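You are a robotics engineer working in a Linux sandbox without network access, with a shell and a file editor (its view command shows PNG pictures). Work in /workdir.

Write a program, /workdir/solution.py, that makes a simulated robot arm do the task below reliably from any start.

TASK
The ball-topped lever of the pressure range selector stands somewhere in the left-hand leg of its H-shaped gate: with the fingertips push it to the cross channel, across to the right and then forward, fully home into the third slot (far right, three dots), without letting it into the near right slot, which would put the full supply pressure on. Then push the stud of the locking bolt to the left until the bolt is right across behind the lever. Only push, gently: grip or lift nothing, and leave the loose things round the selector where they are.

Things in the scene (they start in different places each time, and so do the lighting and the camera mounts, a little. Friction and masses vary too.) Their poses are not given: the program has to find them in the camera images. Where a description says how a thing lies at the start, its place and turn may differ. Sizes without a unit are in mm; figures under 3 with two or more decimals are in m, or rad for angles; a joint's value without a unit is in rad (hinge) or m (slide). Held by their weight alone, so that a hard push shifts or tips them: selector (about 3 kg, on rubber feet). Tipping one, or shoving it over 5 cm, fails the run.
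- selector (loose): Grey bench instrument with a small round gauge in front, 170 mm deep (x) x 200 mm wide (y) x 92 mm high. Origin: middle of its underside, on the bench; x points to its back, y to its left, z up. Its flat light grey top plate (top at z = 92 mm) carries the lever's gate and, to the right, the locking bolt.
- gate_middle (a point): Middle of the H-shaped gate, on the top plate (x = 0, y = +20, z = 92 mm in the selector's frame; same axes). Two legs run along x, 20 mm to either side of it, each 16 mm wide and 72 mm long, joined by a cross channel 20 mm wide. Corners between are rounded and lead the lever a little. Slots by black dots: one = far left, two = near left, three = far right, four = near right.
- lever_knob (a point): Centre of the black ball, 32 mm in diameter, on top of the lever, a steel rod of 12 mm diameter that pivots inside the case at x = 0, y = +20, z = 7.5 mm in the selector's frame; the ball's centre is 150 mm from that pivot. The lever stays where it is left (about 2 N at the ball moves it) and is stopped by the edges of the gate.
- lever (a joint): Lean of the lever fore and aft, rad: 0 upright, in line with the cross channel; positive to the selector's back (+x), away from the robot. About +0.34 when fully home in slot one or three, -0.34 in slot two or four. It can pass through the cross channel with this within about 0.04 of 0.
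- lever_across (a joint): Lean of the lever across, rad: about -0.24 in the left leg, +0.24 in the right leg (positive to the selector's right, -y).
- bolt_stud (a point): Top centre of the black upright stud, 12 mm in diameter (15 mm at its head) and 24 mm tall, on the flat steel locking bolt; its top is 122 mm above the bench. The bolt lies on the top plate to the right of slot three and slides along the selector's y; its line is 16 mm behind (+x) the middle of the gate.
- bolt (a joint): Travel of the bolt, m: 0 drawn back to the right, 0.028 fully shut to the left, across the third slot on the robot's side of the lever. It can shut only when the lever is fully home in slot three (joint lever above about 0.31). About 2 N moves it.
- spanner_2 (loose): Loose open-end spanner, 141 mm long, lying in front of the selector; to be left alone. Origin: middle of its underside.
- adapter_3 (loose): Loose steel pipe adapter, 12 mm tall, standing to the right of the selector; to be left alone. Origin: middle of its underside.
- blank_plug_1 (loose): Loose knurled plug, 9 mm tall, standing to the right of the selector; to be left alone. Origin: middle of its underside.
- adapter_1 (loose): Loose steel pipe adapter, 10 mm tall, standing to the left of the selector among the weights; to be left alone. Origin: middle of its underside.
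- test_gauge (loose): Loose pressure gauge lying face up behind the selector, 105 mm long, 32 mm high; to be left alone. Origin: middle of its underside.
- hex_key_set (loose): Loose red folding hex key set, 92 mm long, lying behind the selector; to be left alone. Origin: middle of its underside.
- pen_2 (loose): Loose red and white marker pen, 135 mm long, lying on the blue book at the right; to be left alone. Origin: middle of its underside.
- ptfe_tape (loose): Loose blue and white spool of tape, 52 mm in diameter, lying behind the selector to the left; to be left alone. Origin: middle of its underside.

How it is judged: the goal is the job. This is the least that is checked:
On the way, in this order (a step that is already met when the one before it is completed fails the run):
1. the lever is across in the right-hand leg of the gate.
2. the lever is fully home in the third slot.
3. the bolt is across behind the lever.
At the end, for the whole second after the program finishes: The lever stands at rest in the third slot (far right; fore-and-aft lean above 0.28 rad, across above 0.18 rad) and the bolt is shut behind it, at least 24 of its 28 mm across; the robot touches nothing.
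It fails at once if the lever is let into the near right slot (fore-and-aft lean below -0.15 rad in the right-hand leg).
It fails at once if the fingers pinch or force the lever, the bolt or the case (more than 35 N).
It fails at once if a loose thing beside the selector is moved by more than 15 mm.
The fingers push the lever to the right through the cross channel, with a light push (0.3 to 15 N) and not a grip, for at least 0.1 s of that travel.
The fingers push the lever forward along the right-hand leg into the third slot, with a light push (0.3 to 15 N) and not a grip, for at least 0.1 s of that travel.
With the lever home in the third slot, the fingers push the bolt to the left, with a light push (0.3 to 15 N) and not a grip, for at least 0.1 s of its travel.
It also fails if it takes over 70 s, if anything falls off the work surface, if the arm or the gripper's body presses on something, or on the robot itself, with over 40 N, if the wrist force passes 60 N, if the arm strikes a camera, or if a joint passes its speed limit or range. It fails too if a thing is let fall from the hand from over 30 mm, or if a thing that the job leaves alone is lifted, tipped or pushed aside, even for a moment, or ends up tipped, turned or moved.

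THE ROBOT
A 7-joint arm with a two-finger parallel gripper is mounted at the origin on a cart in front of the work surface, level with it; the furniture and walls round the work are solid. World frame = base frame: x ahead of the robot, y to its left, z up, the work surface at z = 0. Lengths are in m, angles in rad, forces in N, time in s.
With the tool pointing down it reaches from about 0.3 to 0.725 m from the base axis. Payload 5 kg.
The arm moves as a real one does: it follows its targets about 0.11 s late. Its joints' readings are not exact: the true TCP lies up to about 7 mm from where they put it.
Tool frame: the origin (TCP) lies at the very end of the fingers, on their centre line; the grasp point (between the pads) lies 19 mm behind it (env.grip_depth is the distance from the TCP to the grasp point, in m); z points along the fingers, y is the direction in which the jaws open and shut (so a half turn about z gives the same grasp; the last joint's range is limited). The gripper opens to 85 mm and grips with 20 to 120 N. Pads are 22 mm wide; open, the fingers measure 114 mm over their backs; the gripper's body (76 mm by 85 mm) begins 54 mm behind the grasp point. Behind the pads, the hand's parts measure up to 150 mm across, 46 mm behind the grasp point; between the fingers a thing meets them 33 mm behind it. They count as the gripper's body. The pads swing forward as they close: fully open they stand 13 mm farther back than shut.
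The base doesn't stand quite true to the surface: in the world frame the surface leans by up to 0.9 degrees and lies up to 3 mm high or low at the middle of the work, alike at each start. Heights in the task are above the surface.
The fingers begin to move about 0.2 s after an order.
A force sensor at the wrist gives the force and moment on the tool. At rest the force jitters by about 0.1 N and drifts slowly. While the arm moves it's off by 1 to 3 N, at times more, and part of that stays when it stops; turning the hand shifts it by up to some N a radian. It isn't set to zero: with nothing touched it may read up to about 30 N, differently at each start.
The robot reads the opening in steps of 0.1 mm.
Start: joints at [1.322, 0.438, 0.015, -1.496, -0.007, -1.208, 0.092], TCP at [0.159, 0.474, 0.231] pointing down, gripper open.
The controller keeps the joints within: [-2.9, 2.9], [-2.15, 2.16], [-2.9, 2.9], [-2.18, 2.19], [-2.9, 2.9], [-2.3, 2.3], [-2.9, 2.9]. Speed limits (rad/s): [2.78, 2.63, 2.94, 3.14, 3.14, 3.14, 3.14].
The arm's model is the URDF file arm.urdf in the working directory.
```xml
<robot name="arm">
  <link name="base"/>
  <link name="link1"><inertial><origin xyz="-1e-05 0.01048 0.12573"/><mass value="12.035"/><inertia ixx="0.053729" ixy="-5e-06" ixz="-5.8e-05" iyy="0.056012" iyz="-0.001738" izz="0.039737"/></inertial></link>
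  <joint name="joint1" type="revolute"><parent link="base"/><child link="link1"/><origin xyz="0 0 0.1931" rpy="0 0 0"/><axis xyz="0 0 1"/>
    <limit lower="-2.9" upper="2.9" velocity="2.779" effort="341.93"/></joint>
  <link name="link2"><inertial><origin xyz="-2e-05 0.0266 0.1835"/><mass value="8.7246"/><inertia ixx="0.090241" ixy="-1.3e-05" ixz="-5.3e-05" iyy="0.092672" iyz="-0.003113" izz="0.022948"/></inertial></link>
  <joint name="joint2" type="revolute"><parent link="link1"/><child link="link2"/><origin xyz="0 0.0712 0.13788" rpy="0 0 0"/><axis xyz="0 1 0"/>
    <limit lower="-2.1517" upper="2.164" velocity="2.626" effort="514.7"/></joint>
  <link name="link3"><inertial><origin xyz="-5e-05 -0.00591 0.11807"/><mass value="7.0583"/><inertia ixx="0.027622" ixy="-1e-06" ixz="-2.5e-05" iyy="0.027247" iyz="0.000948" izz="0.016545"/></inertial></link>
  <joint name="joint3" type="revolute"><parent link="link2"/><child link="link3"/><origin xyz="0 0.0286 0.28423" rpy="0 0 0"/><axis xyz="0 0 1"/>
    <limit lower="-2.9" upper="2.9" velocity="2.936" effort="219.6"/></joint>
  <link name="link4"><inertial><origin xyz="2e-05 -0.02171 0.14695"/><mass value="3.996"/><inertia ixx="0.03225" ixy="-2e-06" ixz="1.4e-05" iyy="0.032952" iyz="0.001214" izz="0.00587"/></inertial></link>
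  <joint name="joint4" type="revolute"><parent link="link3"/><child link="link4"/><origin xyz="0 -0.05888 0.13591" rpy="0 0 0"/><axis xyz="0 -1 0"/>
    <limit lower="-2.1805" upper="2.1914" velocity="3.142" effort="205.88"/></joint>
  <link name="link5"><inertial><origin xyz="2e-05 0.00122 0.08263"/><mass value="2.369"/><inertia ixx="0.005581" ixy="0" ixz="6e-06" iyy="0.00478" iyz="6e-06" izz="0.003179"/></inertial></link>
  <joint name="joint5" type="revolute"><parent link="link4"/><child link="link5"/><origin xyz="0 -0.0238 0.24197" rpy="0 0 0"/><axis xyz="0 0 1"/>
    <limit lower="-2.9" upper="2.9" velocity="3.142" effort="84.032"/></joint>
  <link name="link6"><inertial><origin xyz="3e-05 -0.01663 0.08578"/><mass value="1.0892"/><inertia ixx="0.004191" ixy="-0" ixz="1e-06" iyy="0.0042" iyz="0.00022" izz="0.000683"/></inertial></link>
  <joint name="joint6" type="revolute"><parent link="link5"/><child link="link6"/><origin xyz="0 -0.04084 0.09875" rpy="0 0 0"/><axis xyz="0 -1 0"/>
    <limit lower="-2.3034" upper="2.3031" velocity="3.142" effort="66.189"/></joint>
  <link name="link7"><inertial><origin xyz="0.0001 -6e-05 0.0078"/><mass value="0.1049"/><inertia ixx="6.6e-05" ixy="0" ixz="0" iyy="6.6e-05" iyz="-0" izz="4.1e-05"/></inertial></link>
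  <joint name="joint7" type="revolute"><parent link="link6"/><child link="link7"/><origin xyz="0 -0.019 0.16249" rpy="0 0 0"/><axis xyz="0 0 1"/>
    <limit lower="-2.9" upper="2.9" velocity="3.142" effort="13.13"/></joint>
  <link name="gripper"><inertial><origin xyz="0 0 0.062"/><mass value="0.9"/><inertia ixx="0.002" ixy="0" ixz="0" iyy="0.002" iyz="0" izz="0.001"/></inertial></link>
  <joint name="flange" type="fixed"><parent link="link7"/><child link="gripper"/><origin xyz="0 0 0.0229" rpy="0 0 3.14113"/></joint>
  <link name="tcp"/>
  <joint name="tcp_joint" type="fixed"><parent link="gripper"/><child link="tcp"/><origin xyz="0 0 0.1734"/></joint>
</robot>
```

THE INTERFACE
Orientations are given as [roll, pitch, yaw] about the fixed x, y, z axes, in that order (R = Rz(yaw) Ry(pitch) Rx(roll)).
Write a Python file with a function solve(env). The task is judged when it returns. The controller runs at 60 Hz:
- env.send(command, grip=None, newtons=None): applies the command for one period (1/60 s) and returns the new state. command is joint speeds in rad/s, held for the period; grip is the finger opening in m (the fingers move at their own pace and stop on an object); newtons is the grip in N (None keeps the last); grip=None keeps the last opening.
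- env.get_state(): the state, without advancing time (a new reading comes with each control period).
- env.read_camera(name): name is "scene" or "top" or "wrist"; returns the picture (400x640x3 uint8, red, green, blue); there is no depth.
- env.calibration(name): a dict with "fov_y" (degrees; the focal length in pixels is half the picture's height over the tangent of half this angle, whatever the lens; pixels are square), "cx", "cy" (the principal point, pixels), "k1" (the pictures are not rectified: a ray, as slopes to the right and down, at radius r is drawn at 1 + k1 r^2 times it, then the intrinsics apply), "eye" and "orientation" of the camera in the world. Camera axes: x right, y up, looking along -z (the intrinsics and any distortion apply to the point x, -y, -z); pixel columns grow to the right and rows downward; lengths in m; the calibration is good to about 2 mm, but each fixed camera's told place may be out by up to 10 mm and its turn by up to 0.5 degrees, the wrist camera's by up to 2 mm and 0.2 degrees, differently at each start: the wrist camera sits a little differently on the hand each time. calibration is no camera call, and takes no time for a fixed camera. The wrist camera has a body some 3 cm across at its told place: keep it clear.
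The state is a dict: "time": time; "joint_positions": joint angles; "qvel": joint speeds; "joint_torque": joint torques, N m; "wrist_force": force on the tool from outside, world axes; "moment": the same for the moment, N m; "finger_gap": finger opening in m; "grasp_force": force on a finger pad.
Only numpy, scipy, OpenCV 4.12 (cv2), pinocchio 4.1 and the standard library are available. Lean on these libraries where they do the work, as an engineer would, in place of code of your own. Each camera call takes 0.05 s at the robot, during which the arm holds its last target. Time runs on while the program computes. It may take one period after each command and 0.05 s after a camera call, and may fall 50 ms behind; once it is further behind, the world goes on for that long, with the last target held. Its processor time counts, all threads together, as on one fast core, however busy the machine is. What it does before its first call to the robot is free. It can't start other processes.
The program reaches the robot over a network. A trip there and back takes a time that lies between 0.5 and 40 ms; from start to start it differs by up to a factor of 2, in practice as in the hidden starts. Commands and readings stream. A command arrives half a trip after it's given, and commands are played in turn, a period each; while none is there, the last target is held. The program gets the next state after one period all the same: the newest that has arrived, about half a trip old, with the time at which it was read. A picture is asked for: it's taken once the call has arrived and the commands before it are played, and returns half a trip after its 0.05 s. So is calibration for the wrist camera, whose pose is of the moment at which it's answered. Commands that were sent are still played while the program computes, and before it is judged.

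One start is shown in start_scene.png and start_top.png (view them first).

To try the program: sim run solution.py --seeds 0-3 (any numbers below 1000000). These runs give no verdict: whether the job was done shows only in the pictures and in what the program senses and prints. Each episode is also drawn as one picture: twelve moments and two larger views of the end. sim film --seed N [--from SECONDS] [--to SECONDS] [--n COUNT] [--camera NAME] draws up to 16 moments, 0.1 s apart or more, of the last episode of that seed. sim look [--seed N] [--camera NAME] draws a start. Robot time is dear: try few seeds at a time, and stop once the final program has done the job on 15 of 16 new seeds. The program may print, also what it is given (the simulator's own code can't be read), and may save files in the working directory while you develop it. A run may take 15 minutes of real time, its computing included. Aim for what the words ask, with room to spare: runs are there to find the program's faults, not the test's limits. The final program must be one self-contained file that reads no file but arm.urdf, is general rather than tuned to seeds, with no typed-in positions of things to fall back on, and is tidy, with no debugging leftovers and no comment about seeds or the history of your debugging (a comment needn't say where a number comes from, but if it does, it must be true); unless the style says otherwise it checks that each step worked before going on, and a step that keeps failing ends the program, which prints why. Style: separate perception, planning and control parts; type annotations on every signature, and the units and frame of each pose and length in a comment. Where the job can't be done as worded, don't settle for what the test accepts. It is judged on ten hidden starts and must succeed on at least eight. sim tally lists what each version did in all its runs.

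View /workdir/start_scene.png

View /workdir/start_top.png

```bash
cd /workdir; ls -la; sim --help; cat arm.urdf | head -5; nproc; python -V
```

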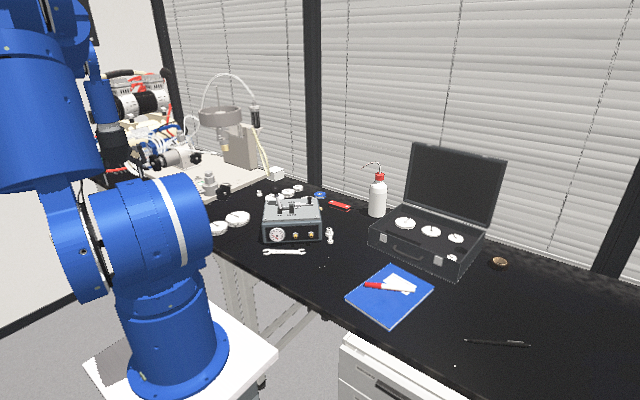

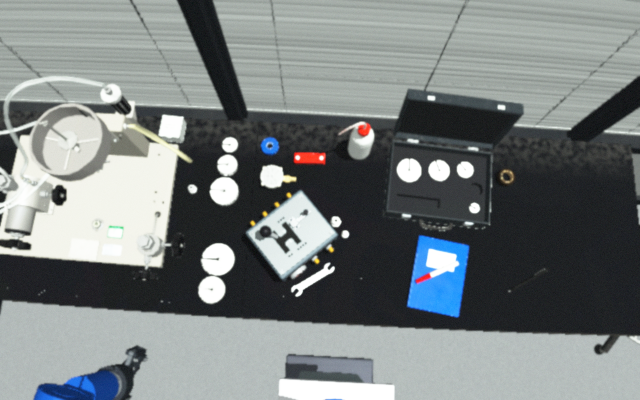

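```text
total 852
drwxr-xr-x  3 agent agent   4096 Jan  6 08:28 .
drwxr-xr-x 23 root  root    4096 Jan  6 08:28 ..
-rw-r--r--  1 agent agent   3484 Jan  1  1970 arm.urdf
drwxr-xr-x  2 agent agent   4096 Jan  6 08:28 pics
-rw-r--r--  1 agent agent 448006 Jan  1  1970 start_scene.png
-rw-r--r--  1 agent agent 401486 Jan  1  1970 start_top.png
usage: sim [-h] {run,look,film,tally} ...

positional arguments:
  {run,look,film,tally}

options:
  -h, --help            show this help message and exit
<robot name="arm">
  <link name="base"/>
  <link name="link1"><inertial><origin xyz="-1e-05 0.01048 0.12573"/><mass value="12.035"/><inertia ixx="0.053729" ixy="-5e-06" ixz="-5.8e-05" iyy="0.056012" iyz="-0.001738" izz="0.039737"/></inertial></link>
  <joint name="joint1" type="revolute"><parent link="base"/><child link="link1"/><origin xyz="0 0 0.1931" rpy="0 0 0"/><axis xyz="0 0 1"/>
    <limit lower="-2.9" upper="2.9" velocity="2.779" effort="341.93"/></joint>
4
Python 3.13.15
```

```bash
cd /workdir; for c in run look film tally; do sim $c --help; done; ls pics; for s in 0 1 2 3 4 5; do sim look --seed $s --camera top; done; sim look --seed 0 --camera wrist
```

```text
usage: sim run [-h] [--seeds SEEDS] [--film] program

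positional arguments:
  program

options:
  -h, --help     show this help message and exit
  --seeds SEEDS
  --film
usage: sim look [-h] [--seed SEED] [--camera CAMERA]

options:
  -h, --help       show this help message and exit
  --seed SEED
  --camera CAMERA
usage: sim film [-h] [--seed SEED] [--from START] [--to STOP] [--n N]
                [--camera CAMERA]

options:
  -h, --help       show this help message and exit
  --seed SEED
  --from START
  --to STOP
  --n N
  --camera CAMERA
usage: sim tally [-h] [program]

positional arguments:
  program

options:
  -h, --help  show this help message and exit
picture: /workdir/pics/look_1.png
picture: /workdir/pics/look_2.png
picture: /workdir/pics/look_3.png
picture: /workdir/pics/look_4.png
picture: /workdir/pics/look_5.png
picture: /workdir/pics/look_6.png
picture: /workdir/pics/look_7.png
```

```bash
cd /workdir; python -c "
import cv2,numpy as np
ims=[cv2.imread(f'pics/look_{i}.png') for i in range(1,7)]
print([i.shape for i in ims])
cv2.imwrite('m.png',np.vstack([np.hstack(ims[i:i+2]) for i in (0,2,4)]))
"
```

View /workdir/m.png

View /workdir/pics/look_7.png

```text
[(400, 640, 3), (400, 640, 3), (400, 640, 3), (400, 640, 3), (400, 640, 3), (400, 640, 3)]
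```

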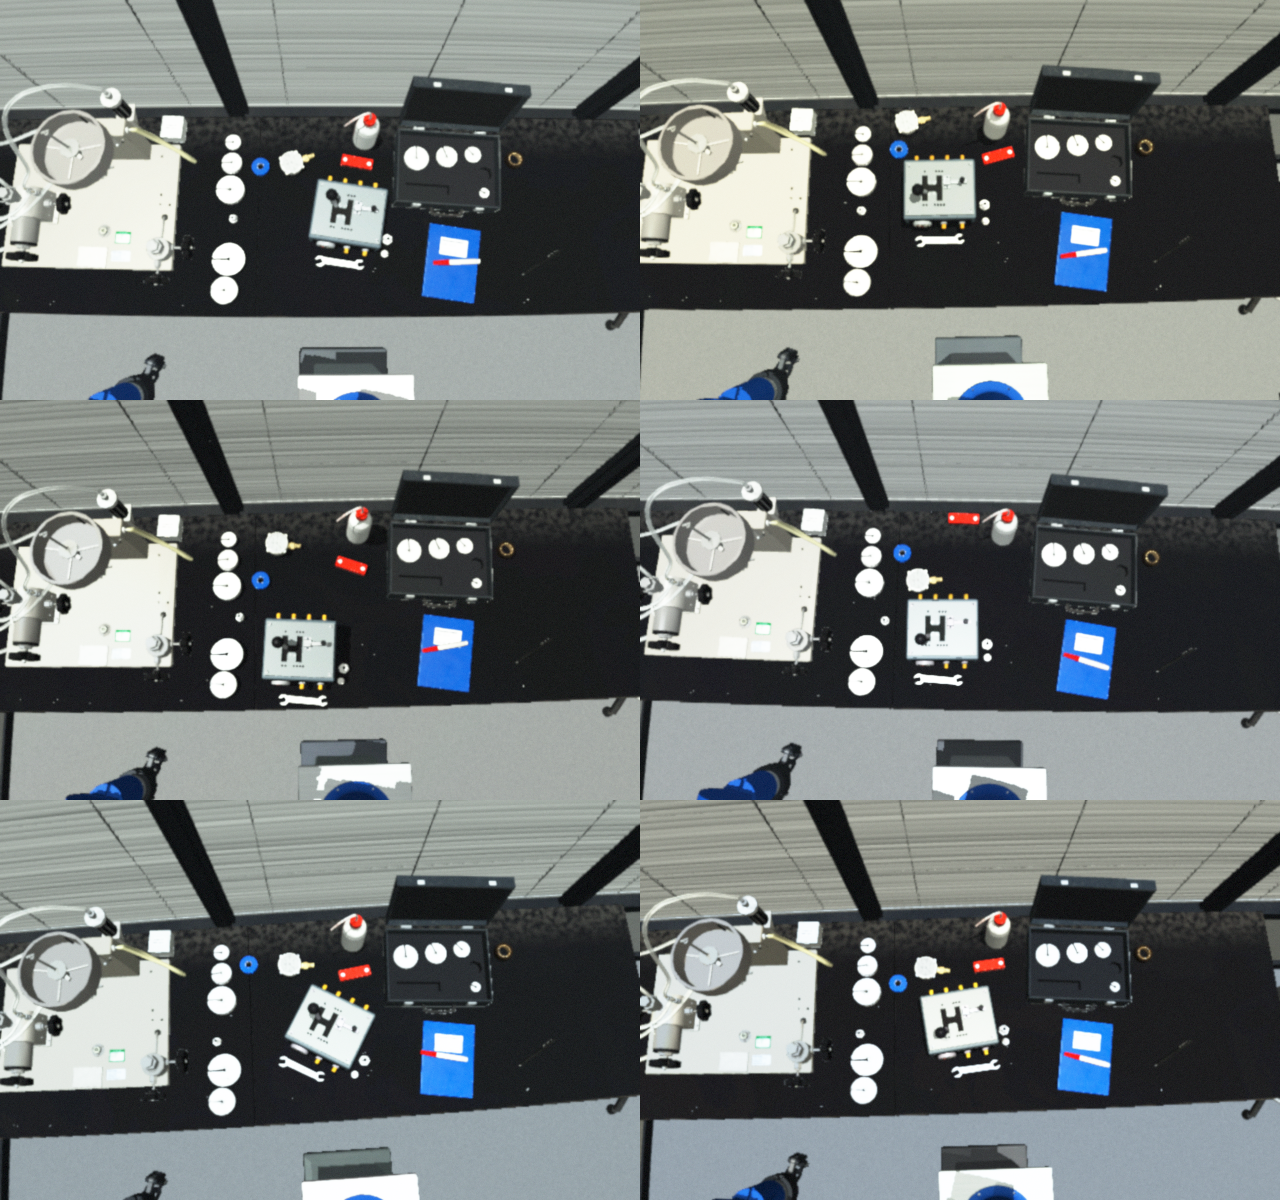

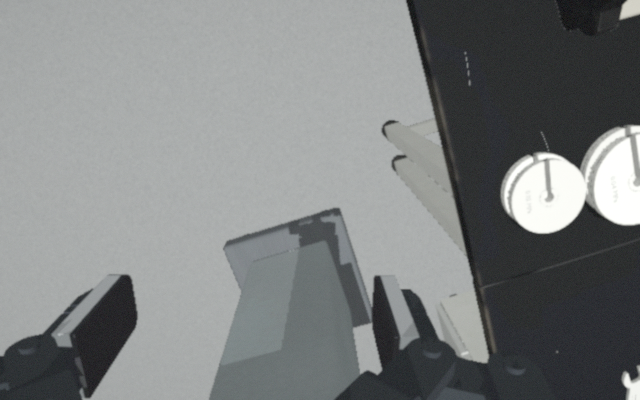

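```bash
cd /workdir; mkdir -p dev; cat > dev/p0.py <<'E'
import numpy as np, pinocchio as pin, cv2, pickle
from scipy.spatial.transform import Rotation as Ro
def solve(env):
    m=pin.buildModelFromUrdf('arm.urdf'); d=m.createData()
    s=env.get_state(); print(s, env.grip_depth)
    pin.framesForwardKinematics(m,d,np.array(s['joint_positions']))
    T=d.oMf[m.getFrameId('tcp')]; print(T)
    for n in ('scene','top','wrist'): print(n,env.calibration(n))
    c=env.calibration('wrist')
    R=Ro.from_euler('xyz',c['orientation']).as_matrix()
    print(T.inverse()*pin.SE3(R,np.array(c['eye'])))
    for i in range(60): env.send(np.zeros(7),grip=0.0)
    print(env.get_state())
    cv2.imwrite('dev/w0.png',env.read_camera('wrist')[...,::-1])
E
sim run dev/p0.py --seeds 0
```

```text
seed 0: ran (2.43 s)
  peaks (forces smoothed over 0.04 s; joint_speed as a share of its limit): {'wrist_N': 0.1, 'joint_speed': 0.0}
  printed:
    {'time': 0.0, 'joint_positions': array([ 1.3222692 ,  0.43811719,  0.01513217, -1.49680577, -0.00671565,
           -1.20807659,  0.09175295]), 'qvel': array([-0.00075656, -0.00015471, -0.00041151,  0.00013025,  0.00029947,
            0.00160989,  0.00039564]), 'joint_torque': array([ 1.46868108e-01, -7.04602269e+01, -3.24505766e+00,  1.90639116e+01,
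           -1.10584680e+00,  4.08242102e-02,  4.06478382e-03]), 'wrist_force': array([  6.01149368,  11.75310939, -19.69915313]), 'moment': array([ 0.28775004, -0.35928518, -0.1276854 ]), 'grasp_force': 0.0, 'finger_gap': 0.08544} 0.0187
      R =
        0.318098     0.948058 -0.000452208
        0.948057    -0.318098  -0.00128547
     -0.00136255 -1.98134e-05    -0.999999
      p = 0.158908 0.473658 0.230784
    
    scene {'fov_y': 62.51975926695701, 'cx': 314.6449345938473, 'cy': 199.48570225944604, 'k1': -0.03260247391137321, 'eye': array([-0.21475288, -0.57019777,  0.61337875]), 'orientation': array([ 1.12040727,  0.02716968, -0.91580429])}
    top {'fov_y': 44.90681411948108, 'cx': 317.3718504897781, 'cy': 199.72825482773294, 'k1': -0.08530401773490692, 'eye': array([0.34231656, 0.11447712, 1.395377  ]), 'orientation': array([ 0.2182563 , -0.00538999, -1.57783757])}
    wrist {'fov_y': 51.65406882778605, 'cx': 311.1334872758717, 'cy': 196.11276054252178, 'k1': -0.0663558603310489, 'eye': array([0.20443423, 0.54233424, 0.3740797 ]), 'orientation': array([-0.3104547 , -0.00093709, -0.32307315])}
      R =
     0.000648295      0.95261     0.304193
        0.999999 -0.000326284   -0.0011094
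    -0.000957576     0.304194     -0.95261
      p = 0.0793957 0.0213122 -0.143404
    
    {'time': 1.0417, 'joint_positions': array([ 1.32230664,  0.43812846,  0.01506746, -1.49681548, -0.00671465,
           -1.20801697,  0.09164992]), 'qvel': array([-0.00060018, -0.00012842,  0.00053972,  0.00028155,  0.00030663,
           -0.00071308,  0.00010449]), 'joint_torque': array([ 1.52143044e-01, -7.98420042e+01, -3.24911586e+00,  1.90720778e+01,
           -1.09743526e+00,  4.22269165e-02,  1.86165645e-03]), 'wrist_force': array([  5.95183688,  11.71116909, -19.60374784]), 'moment': array([ 0.28418752, -0.35744669, -0.12783833]), 'grasp_force': 0.0, 'finger_gap': 0.0}
seed 0 drawn, picture: /workdir/pics/film_1_0.png
1 run
```

```bash
cd /workdir; cat > dev/p1.py <<'E'
import numpy as np, pinocchio as pin, cv2, pickle
from scipy.spatial.transform import Rotation as Ro
m=pin.buildModelFromUrdf('arm.urdf'); d=m.createData(); F=m.getFrameId('tcp')
def fk(q):
    pin.framesForwardKinematics(m,d,q); return d.oMf[F].copy()
def ik(T,q):
    q=q.copy()
    for i in range(100):
        C=fk(q); e=np.r_[T.translation-C.translation,pin.log3(T.rotation@C.rotation.T)]
        J=pin.computeFrameJacobian(m,d,q,F,pin.LOCAL_WORLD_ALIGNED); J[:,2]=0
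        dq=J.T@np.linalg.solve(J@J.T+1e-4*np.eye(6),e); q+=dq*min(1,.3/max(1e-9,abs(dq).max()))
    return q
def pose(p,yaw): return pin.SE3(Ro.from_euler('xyz',[np.pi,0,yaw]).as_matrix(),np.array(p,float))
def solve(env):
    q=np.array(env.get_state()['joint_positions']); rec=[]
    def snap(n):
        im=env.read_camera(n); c=env.calibration(n); s=env.get_state(); rec.append((n,im,c,s)); 
        if n=='wrist':
            print(fk(s['joint_positions']).translation,(fk(s['joint_positions']).inverse()*pin.SE3(Ro.from_euler('xyz',c['orientation']).as_matrix(),np.array(c['eye']))).translation, s['wrist_force'], s['joint_positions']-q)
        return im,c
    im,c=snap('top')
    g=(im.min(2)>110).astype(np.uint8); g=cv2.morphologyEx(g,cv2.MORPH_CLOSE,np.ones((3,3)))
    best=None
    for k in cv2.findContours(g,cv2.RETR_LIST,cv2.CHAIN_APPROX_NONE)[0]:
        if 3500<cv2.contourArea(k)<6500 and 250<k[:,0,0].mean()<400 and 150<k[:,0,1].mean()<300: best=k
    f=200/np.tan(np.radians(c['fov_y']/2)); u=(best[:,0]-[c['cx'],c['cy']])/f
    r=np.c_[u[:,0],-u[:,1],-np.ones(len(u))]@Ro.from_euler('xyz',c['orientation']).as_matrix().T
    P=c['eye']+r*((.092-c['eye'][2])/r[:,2])[:,None]
    (x,y),wh,a=cv2.minAreaRect(P[:,:2].astype(np.float32)); yaw=np.radians((a+45)%90-45); print(x,y,wh,yaw)
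    def go(T,t):
        nonlocal q
        q1=ik(T,q); n=int(t*60); s=np.linspace(0,1,n+1); s=10*s**3-15*s**4+6*s**5
        for ds in np.diff(s): env.send((q1-q)*ds*60,grip=0.)
        q=q1
        for i in range(25): env.send(np.zeros(7))
    R=Ro.from_euler('z',yaw).as_matrix(); o=np.array([x,y,0])
    go(pose([.2,.46,.33],1.2),1)
    go(pose(o+R@[-.06,0,.27],yaw),2.5); snap('wrist');snap('scene');snap('top')
    go(pose(o+R@[-.06,0.02,.2],yaw),1); snap('wrist')
    go(pose(o+R@[-.03,0.02,.2],yaw),1); snap('wrist')
    go(pose(o+R@[0,0.08,.2],yaw-1.57),1.5); snap('wrist');snap('scene')
    go(pose(o+R@[0,-0.06,.2],yaw+1.57),2.5); snap('wrist');snap('scene')
    pickle.dump(rec,open('dev/rec1.pkl','wb'))
E
sim run dev/p1.py --seeds 4; python -c "
import pickle,cv2,numpy as np
r=pickle.load(open('dev/rec1.pkl','rb'))
ims=[x[1][...,::-1] for x in r[1:]]
cv2.imwrite('m.png',np.vstack([np.hstack(ims[i:i+3]) for i in (0,3,6)]))
cv2.imwrite('m2.png',cv2.resize(ims[3],None,fx=2.5,fy=2.5,interpolation=cv2.INTER_CUBIC))
"
```

View /workdir/m.png

View /workdir/m2.png

```text
seed 4: ran (14.36 s)
  peaks (forces smoothed over 0.04 s; joint_speed as a share of its limit): {'wrist_N': 0.93, 'joint_speed': 0.79}
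  printed:
    0.5497103929519653 0.06032203882932663 (0.19317680597305298, 0.18131837248802185) -0.5341144668995584
    [0.49821297 0.09160413 0.27070624] [ 0.07938315  0.02129673 -0.14340459] [-12.56309665   2.11529097  -4.03374249] [ 8.47880600e-04 -1.04924337e-03 -4.05309360e-05  6.60835194e-04
      7.66032173e-04 -1.12348738e-04  3.91560397e-05]
    [0.50864273 0.10802858 0.20021818] [ 0.07937645  0.02129039 -0.14337861] [-12.65998803   2.02061406  -4.17261293] [-1.37820108e-04  4.09525325e-05 -3.37183952e-05  7.20817066e-04
     -2.27572690e-04  3.80284845e-05  8.00012008e-05]
    [0.53438365 0.09249392 0.20035888] [ 0.0793897   0.02130393 -0.14339231] [-12.69427271   2.13624829  -4.13811439] [-2.22841257e-04 -4.16118486e-04 -1.87236356e-05  2.85523479e-04
     -7.57629684e-04  7.05324082e-05  1.25395107e-04]
    [0.59100712 0.12909571 0.2009355 ] [ 0.07939479  0.02129967 -0.14341949] [-9.88201034  0.61176961 -4.1095482 ] [-1.47975897e-04 -1.03700086e-03 -3.29693935e-06  8.65290613e-04
     -4.28143084e-04 -2.84840958e-06 -1.83998575e-04]
    [0.51946313 0.0085057  0.20046884] [ 0.0794037   0.02130652 -0.14337143] [-13.87128339  -0.69419812  -4.20873611] [ 1.70360086e-04 -2.74467313e-04 -3.53335758e-05  8.96230339e-04
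     -8.21833158e-04 -6.32171220e-04  1.96503756e-04]
seed 4 drawn, picture: /workdir/pics/film_2_4.png
1 run
```

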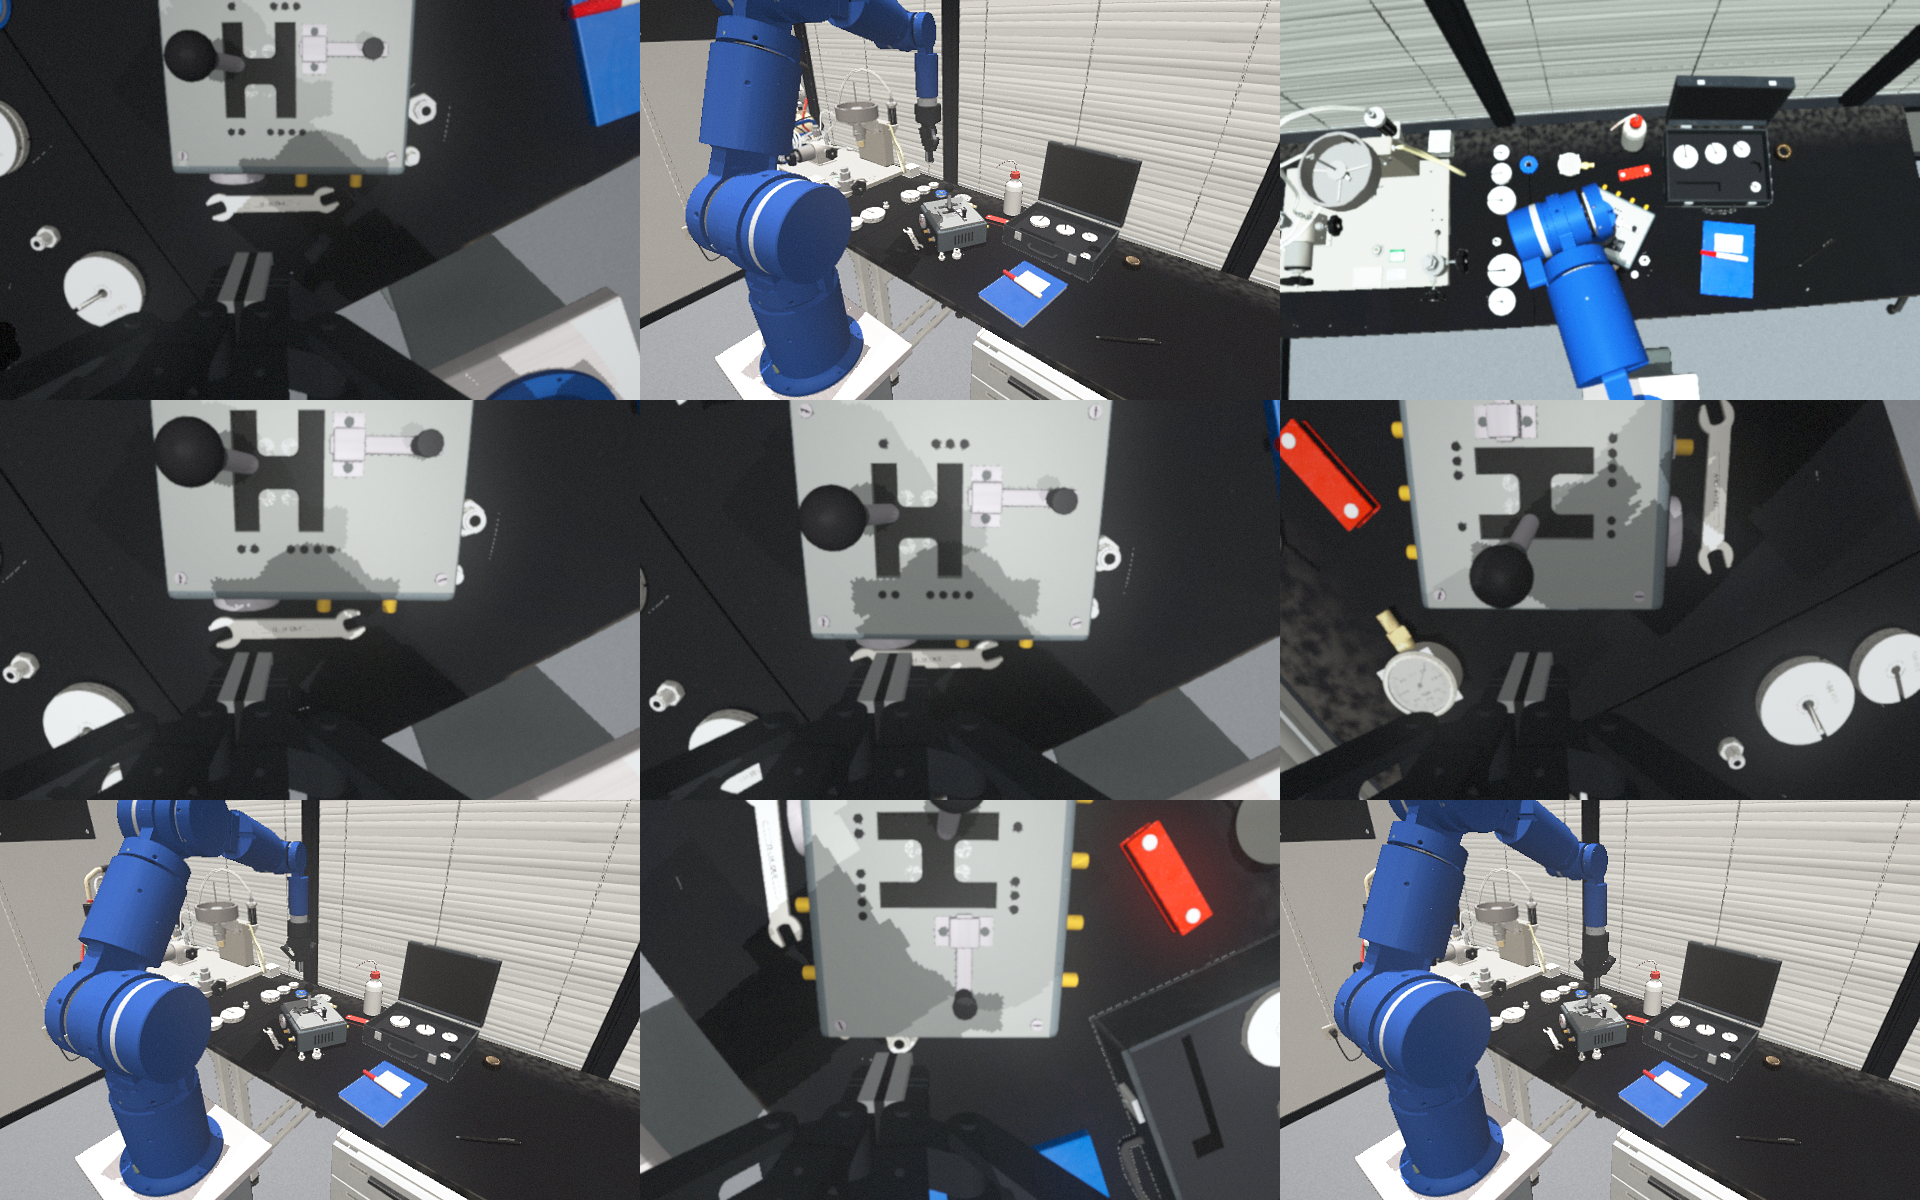

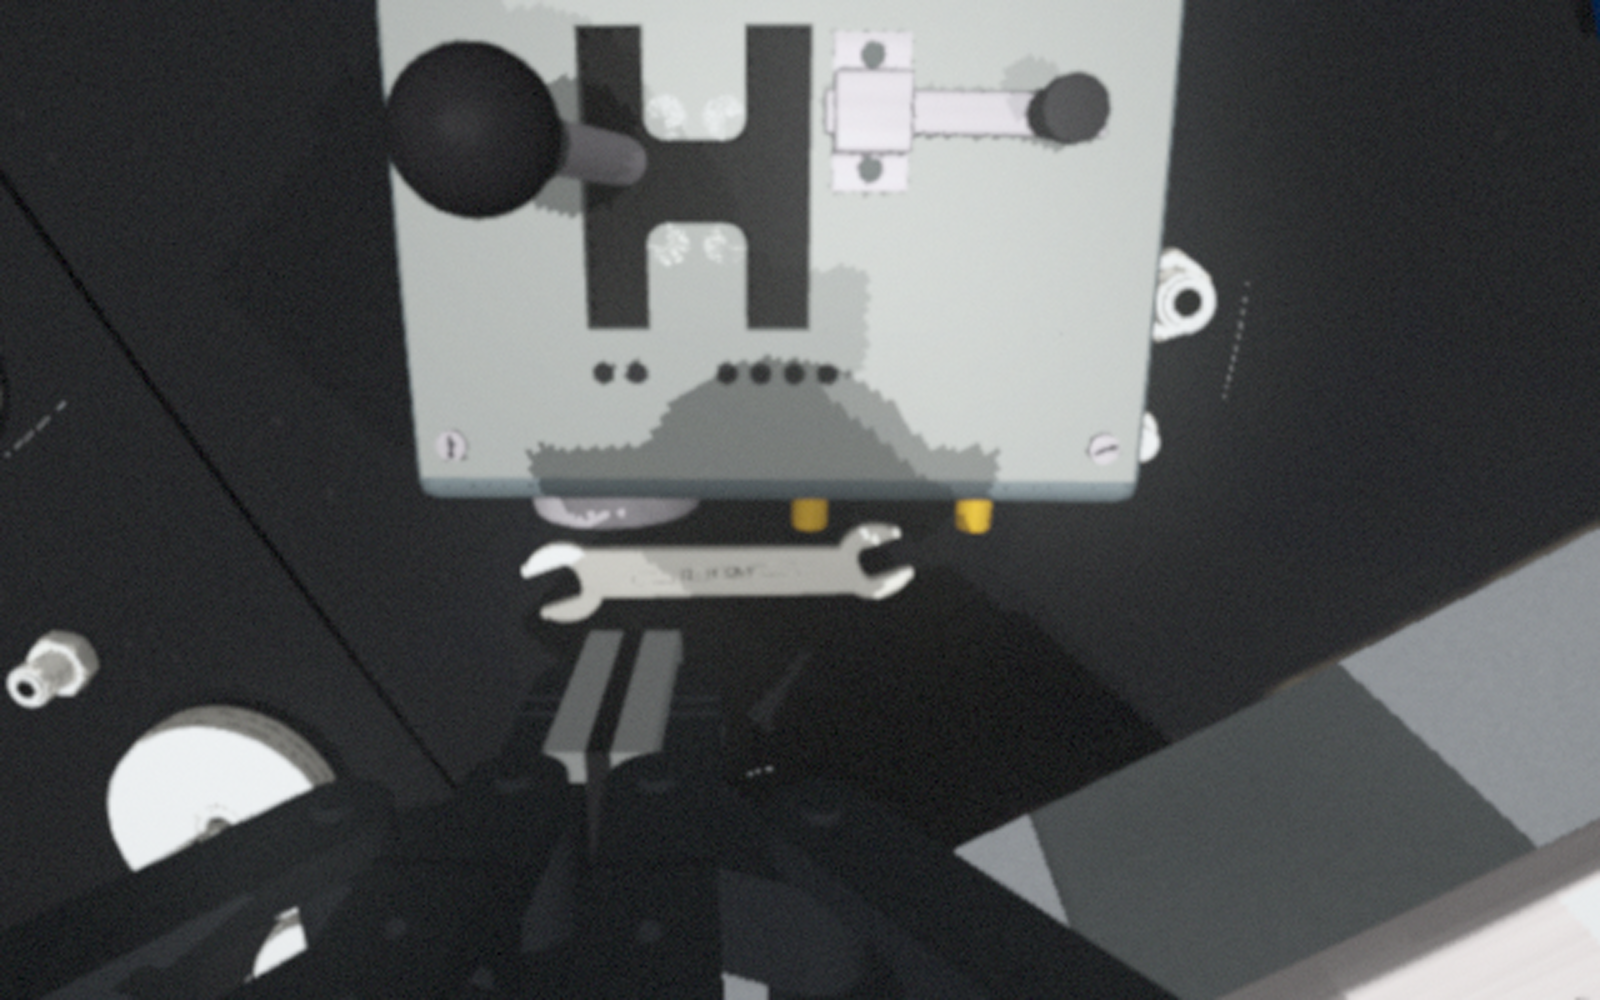

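```bash
cd /workdir; cat > dev/rect.py <<'E'
import pickle,cv2,numpy as np
from scipy.spatial.transform import Rotation as Ro
r=pickle.load(open('dev/rec1.pkl','rb'))
def proj(c,P):
    v=(P-c['eye'])@Ro.from_euler('xyz',c['orientation']).as_matrix()
    u=np.stack([v[...,0]/-v[...,2],v[...,1]/v[...,2]],-1); u=u*(1+c['k1']*(u**2).sum(-1,keepdims=True))
    return u*200/np.tan(np.radians(c['fov_y']/2))+[c['cx'],c['cy']]
R=Ro.from_euler('z',-.534).as_matrix(); o=np.array([.5497,.0603,0])
out=[]
for n,im,c,s in r:
    if n=='scene' or (n=='top' and out): continue
    g=(300-np.arange(600))*.0004
    P=np.stack(np.broadcast_arrays(g[:,None],g[None,:],.092),-1)@R.T+o
    u=proj(c,P).astype(np.float32); w=cv2.remap(im,u[...,0],u[...,1],cv2.INTER_CUBIC)[...,::-1].copy()
    for k in range(0,600,50): w[k,::4]=(0,0,255); w[::4,k]=(0,0,255)
    out.append(w)
    if n=='wrist':
        gr=cv2.cvtColor(cv2.remap(im,u[...,0],u[...,1],cv2.INTER_CUBIC),cv2.COLOR_RGB2GRAY)
        cl=cv2.morphologyEx(gr,cv2.MORPH_CLOSE,np.ones((21,21)))
        N,l,st,ce=cv2.connectedComponentsWithStats((gr<.62*cl).astype(np.uint8))
        print([ (round((300-y)*.4,1),round((300-x)*.4,1),a) for (x,y),a in zip(ce.tolist(),st[:,4].tolist()) if 50<a<200])
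cv2.imwrite('m.png',np.vstack([np.hstack(out[i:i+3]) for i in (0,3)]))
E
python dev/rect.py
```

View /workdir/m.png

```text
[(61.0, 37.5, 130), (60.7, 6.9, 115), (60.8, -1.2, 118), (60.6, -9.6, 114), (43.1, -22.6, 92), (32.0, 54.5, 108), (25.9, 31.6, 87), (22.1, 53.9, 128), (18.0, -22.5, 85), (15.0, 58.6, 62), (12.1, 40.7, 98), (9.6, 70.2, 66), (-30.8, 42.2, 125), (-30.7, 34.1, 124), (-30.8, 11.6, 104), (-31.0, 3.3, 112), (-30.9, -5.1, 102), (-31.0, -13.5, 95), (-63.4, 46.4, 124), (-77.0, 36.0, 65), (-116.9, 118.1, 55)]
[(43.7, -22.8, 91), (31.5, -59.8, 51), (24.9, 51.5, 108), (26.2, 31.4, 92), (18.5, -22.6, 86), (-29.8, 42.0, 115), (-29.8, 33.8, 121), (-30.2, 11.3, 94), (-30.1, 3.2, 107), (-30.1, -5.1, 102), (-30.3, -13.3, 101)]
[(62.2, 37.8, 120), (62.0, -0.8, 108), (61.9, 7.3, 114), (61.9, -9.1, 112), (44.4, -22.2, 66), (18.9, -22.0, 81), (-3.1, -118.1, 139), (-29.2, 42.5, 114), (-29.3, 34.3, 111), (-29.3, 11.9, 115), (-29.4, 3.7, 112), (-29.4, -4.6, 114), (-29.5, -12.9, 113), (-58.7, -53.4, 55), (-65.1, 61.4, 125), (-118.5, 55.3, 105)]
[(99.8, 119.7, 52), (58.6, 36.8, 127), (58.4, 6.2, 129), (58.4, -1.9, 126), (58.4, -10.2, 129), (41.8, -23.5, 87), (23.5, 31.6, 174), (12.2, 41.2, 77), (-32.8, 41.4, 111), (-32.8, 33.1, 115), (-32.9, 10.8, 110), (-33.0, 2.0, 140), (-32.9, -5.9, 123), (-33.1, -14.1, 108), (-67.1, 43.9, 105), (-67.4, -7.9, 52)]
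[(118.9, -83.4, 85), (59.9, 40.8, 119), (59.7, 10.3, 111), (59.7, 2.1, 108), (59.5, -6.1, 113), (42.1, -19.5, 53), (16.9, -19.3, 70), (-31.4, 45.5, 123), (-31.3, 37.4, 128), (-31.5, 15.0, 116), (-31.7, -1.7, 118), (-31.5, 6.7, 111), (-31.8, -9.8, 117), (-33.9, -109.3, 59), (-70.1, -29.4, 71), (-94.4, -17.5, 76)]
```

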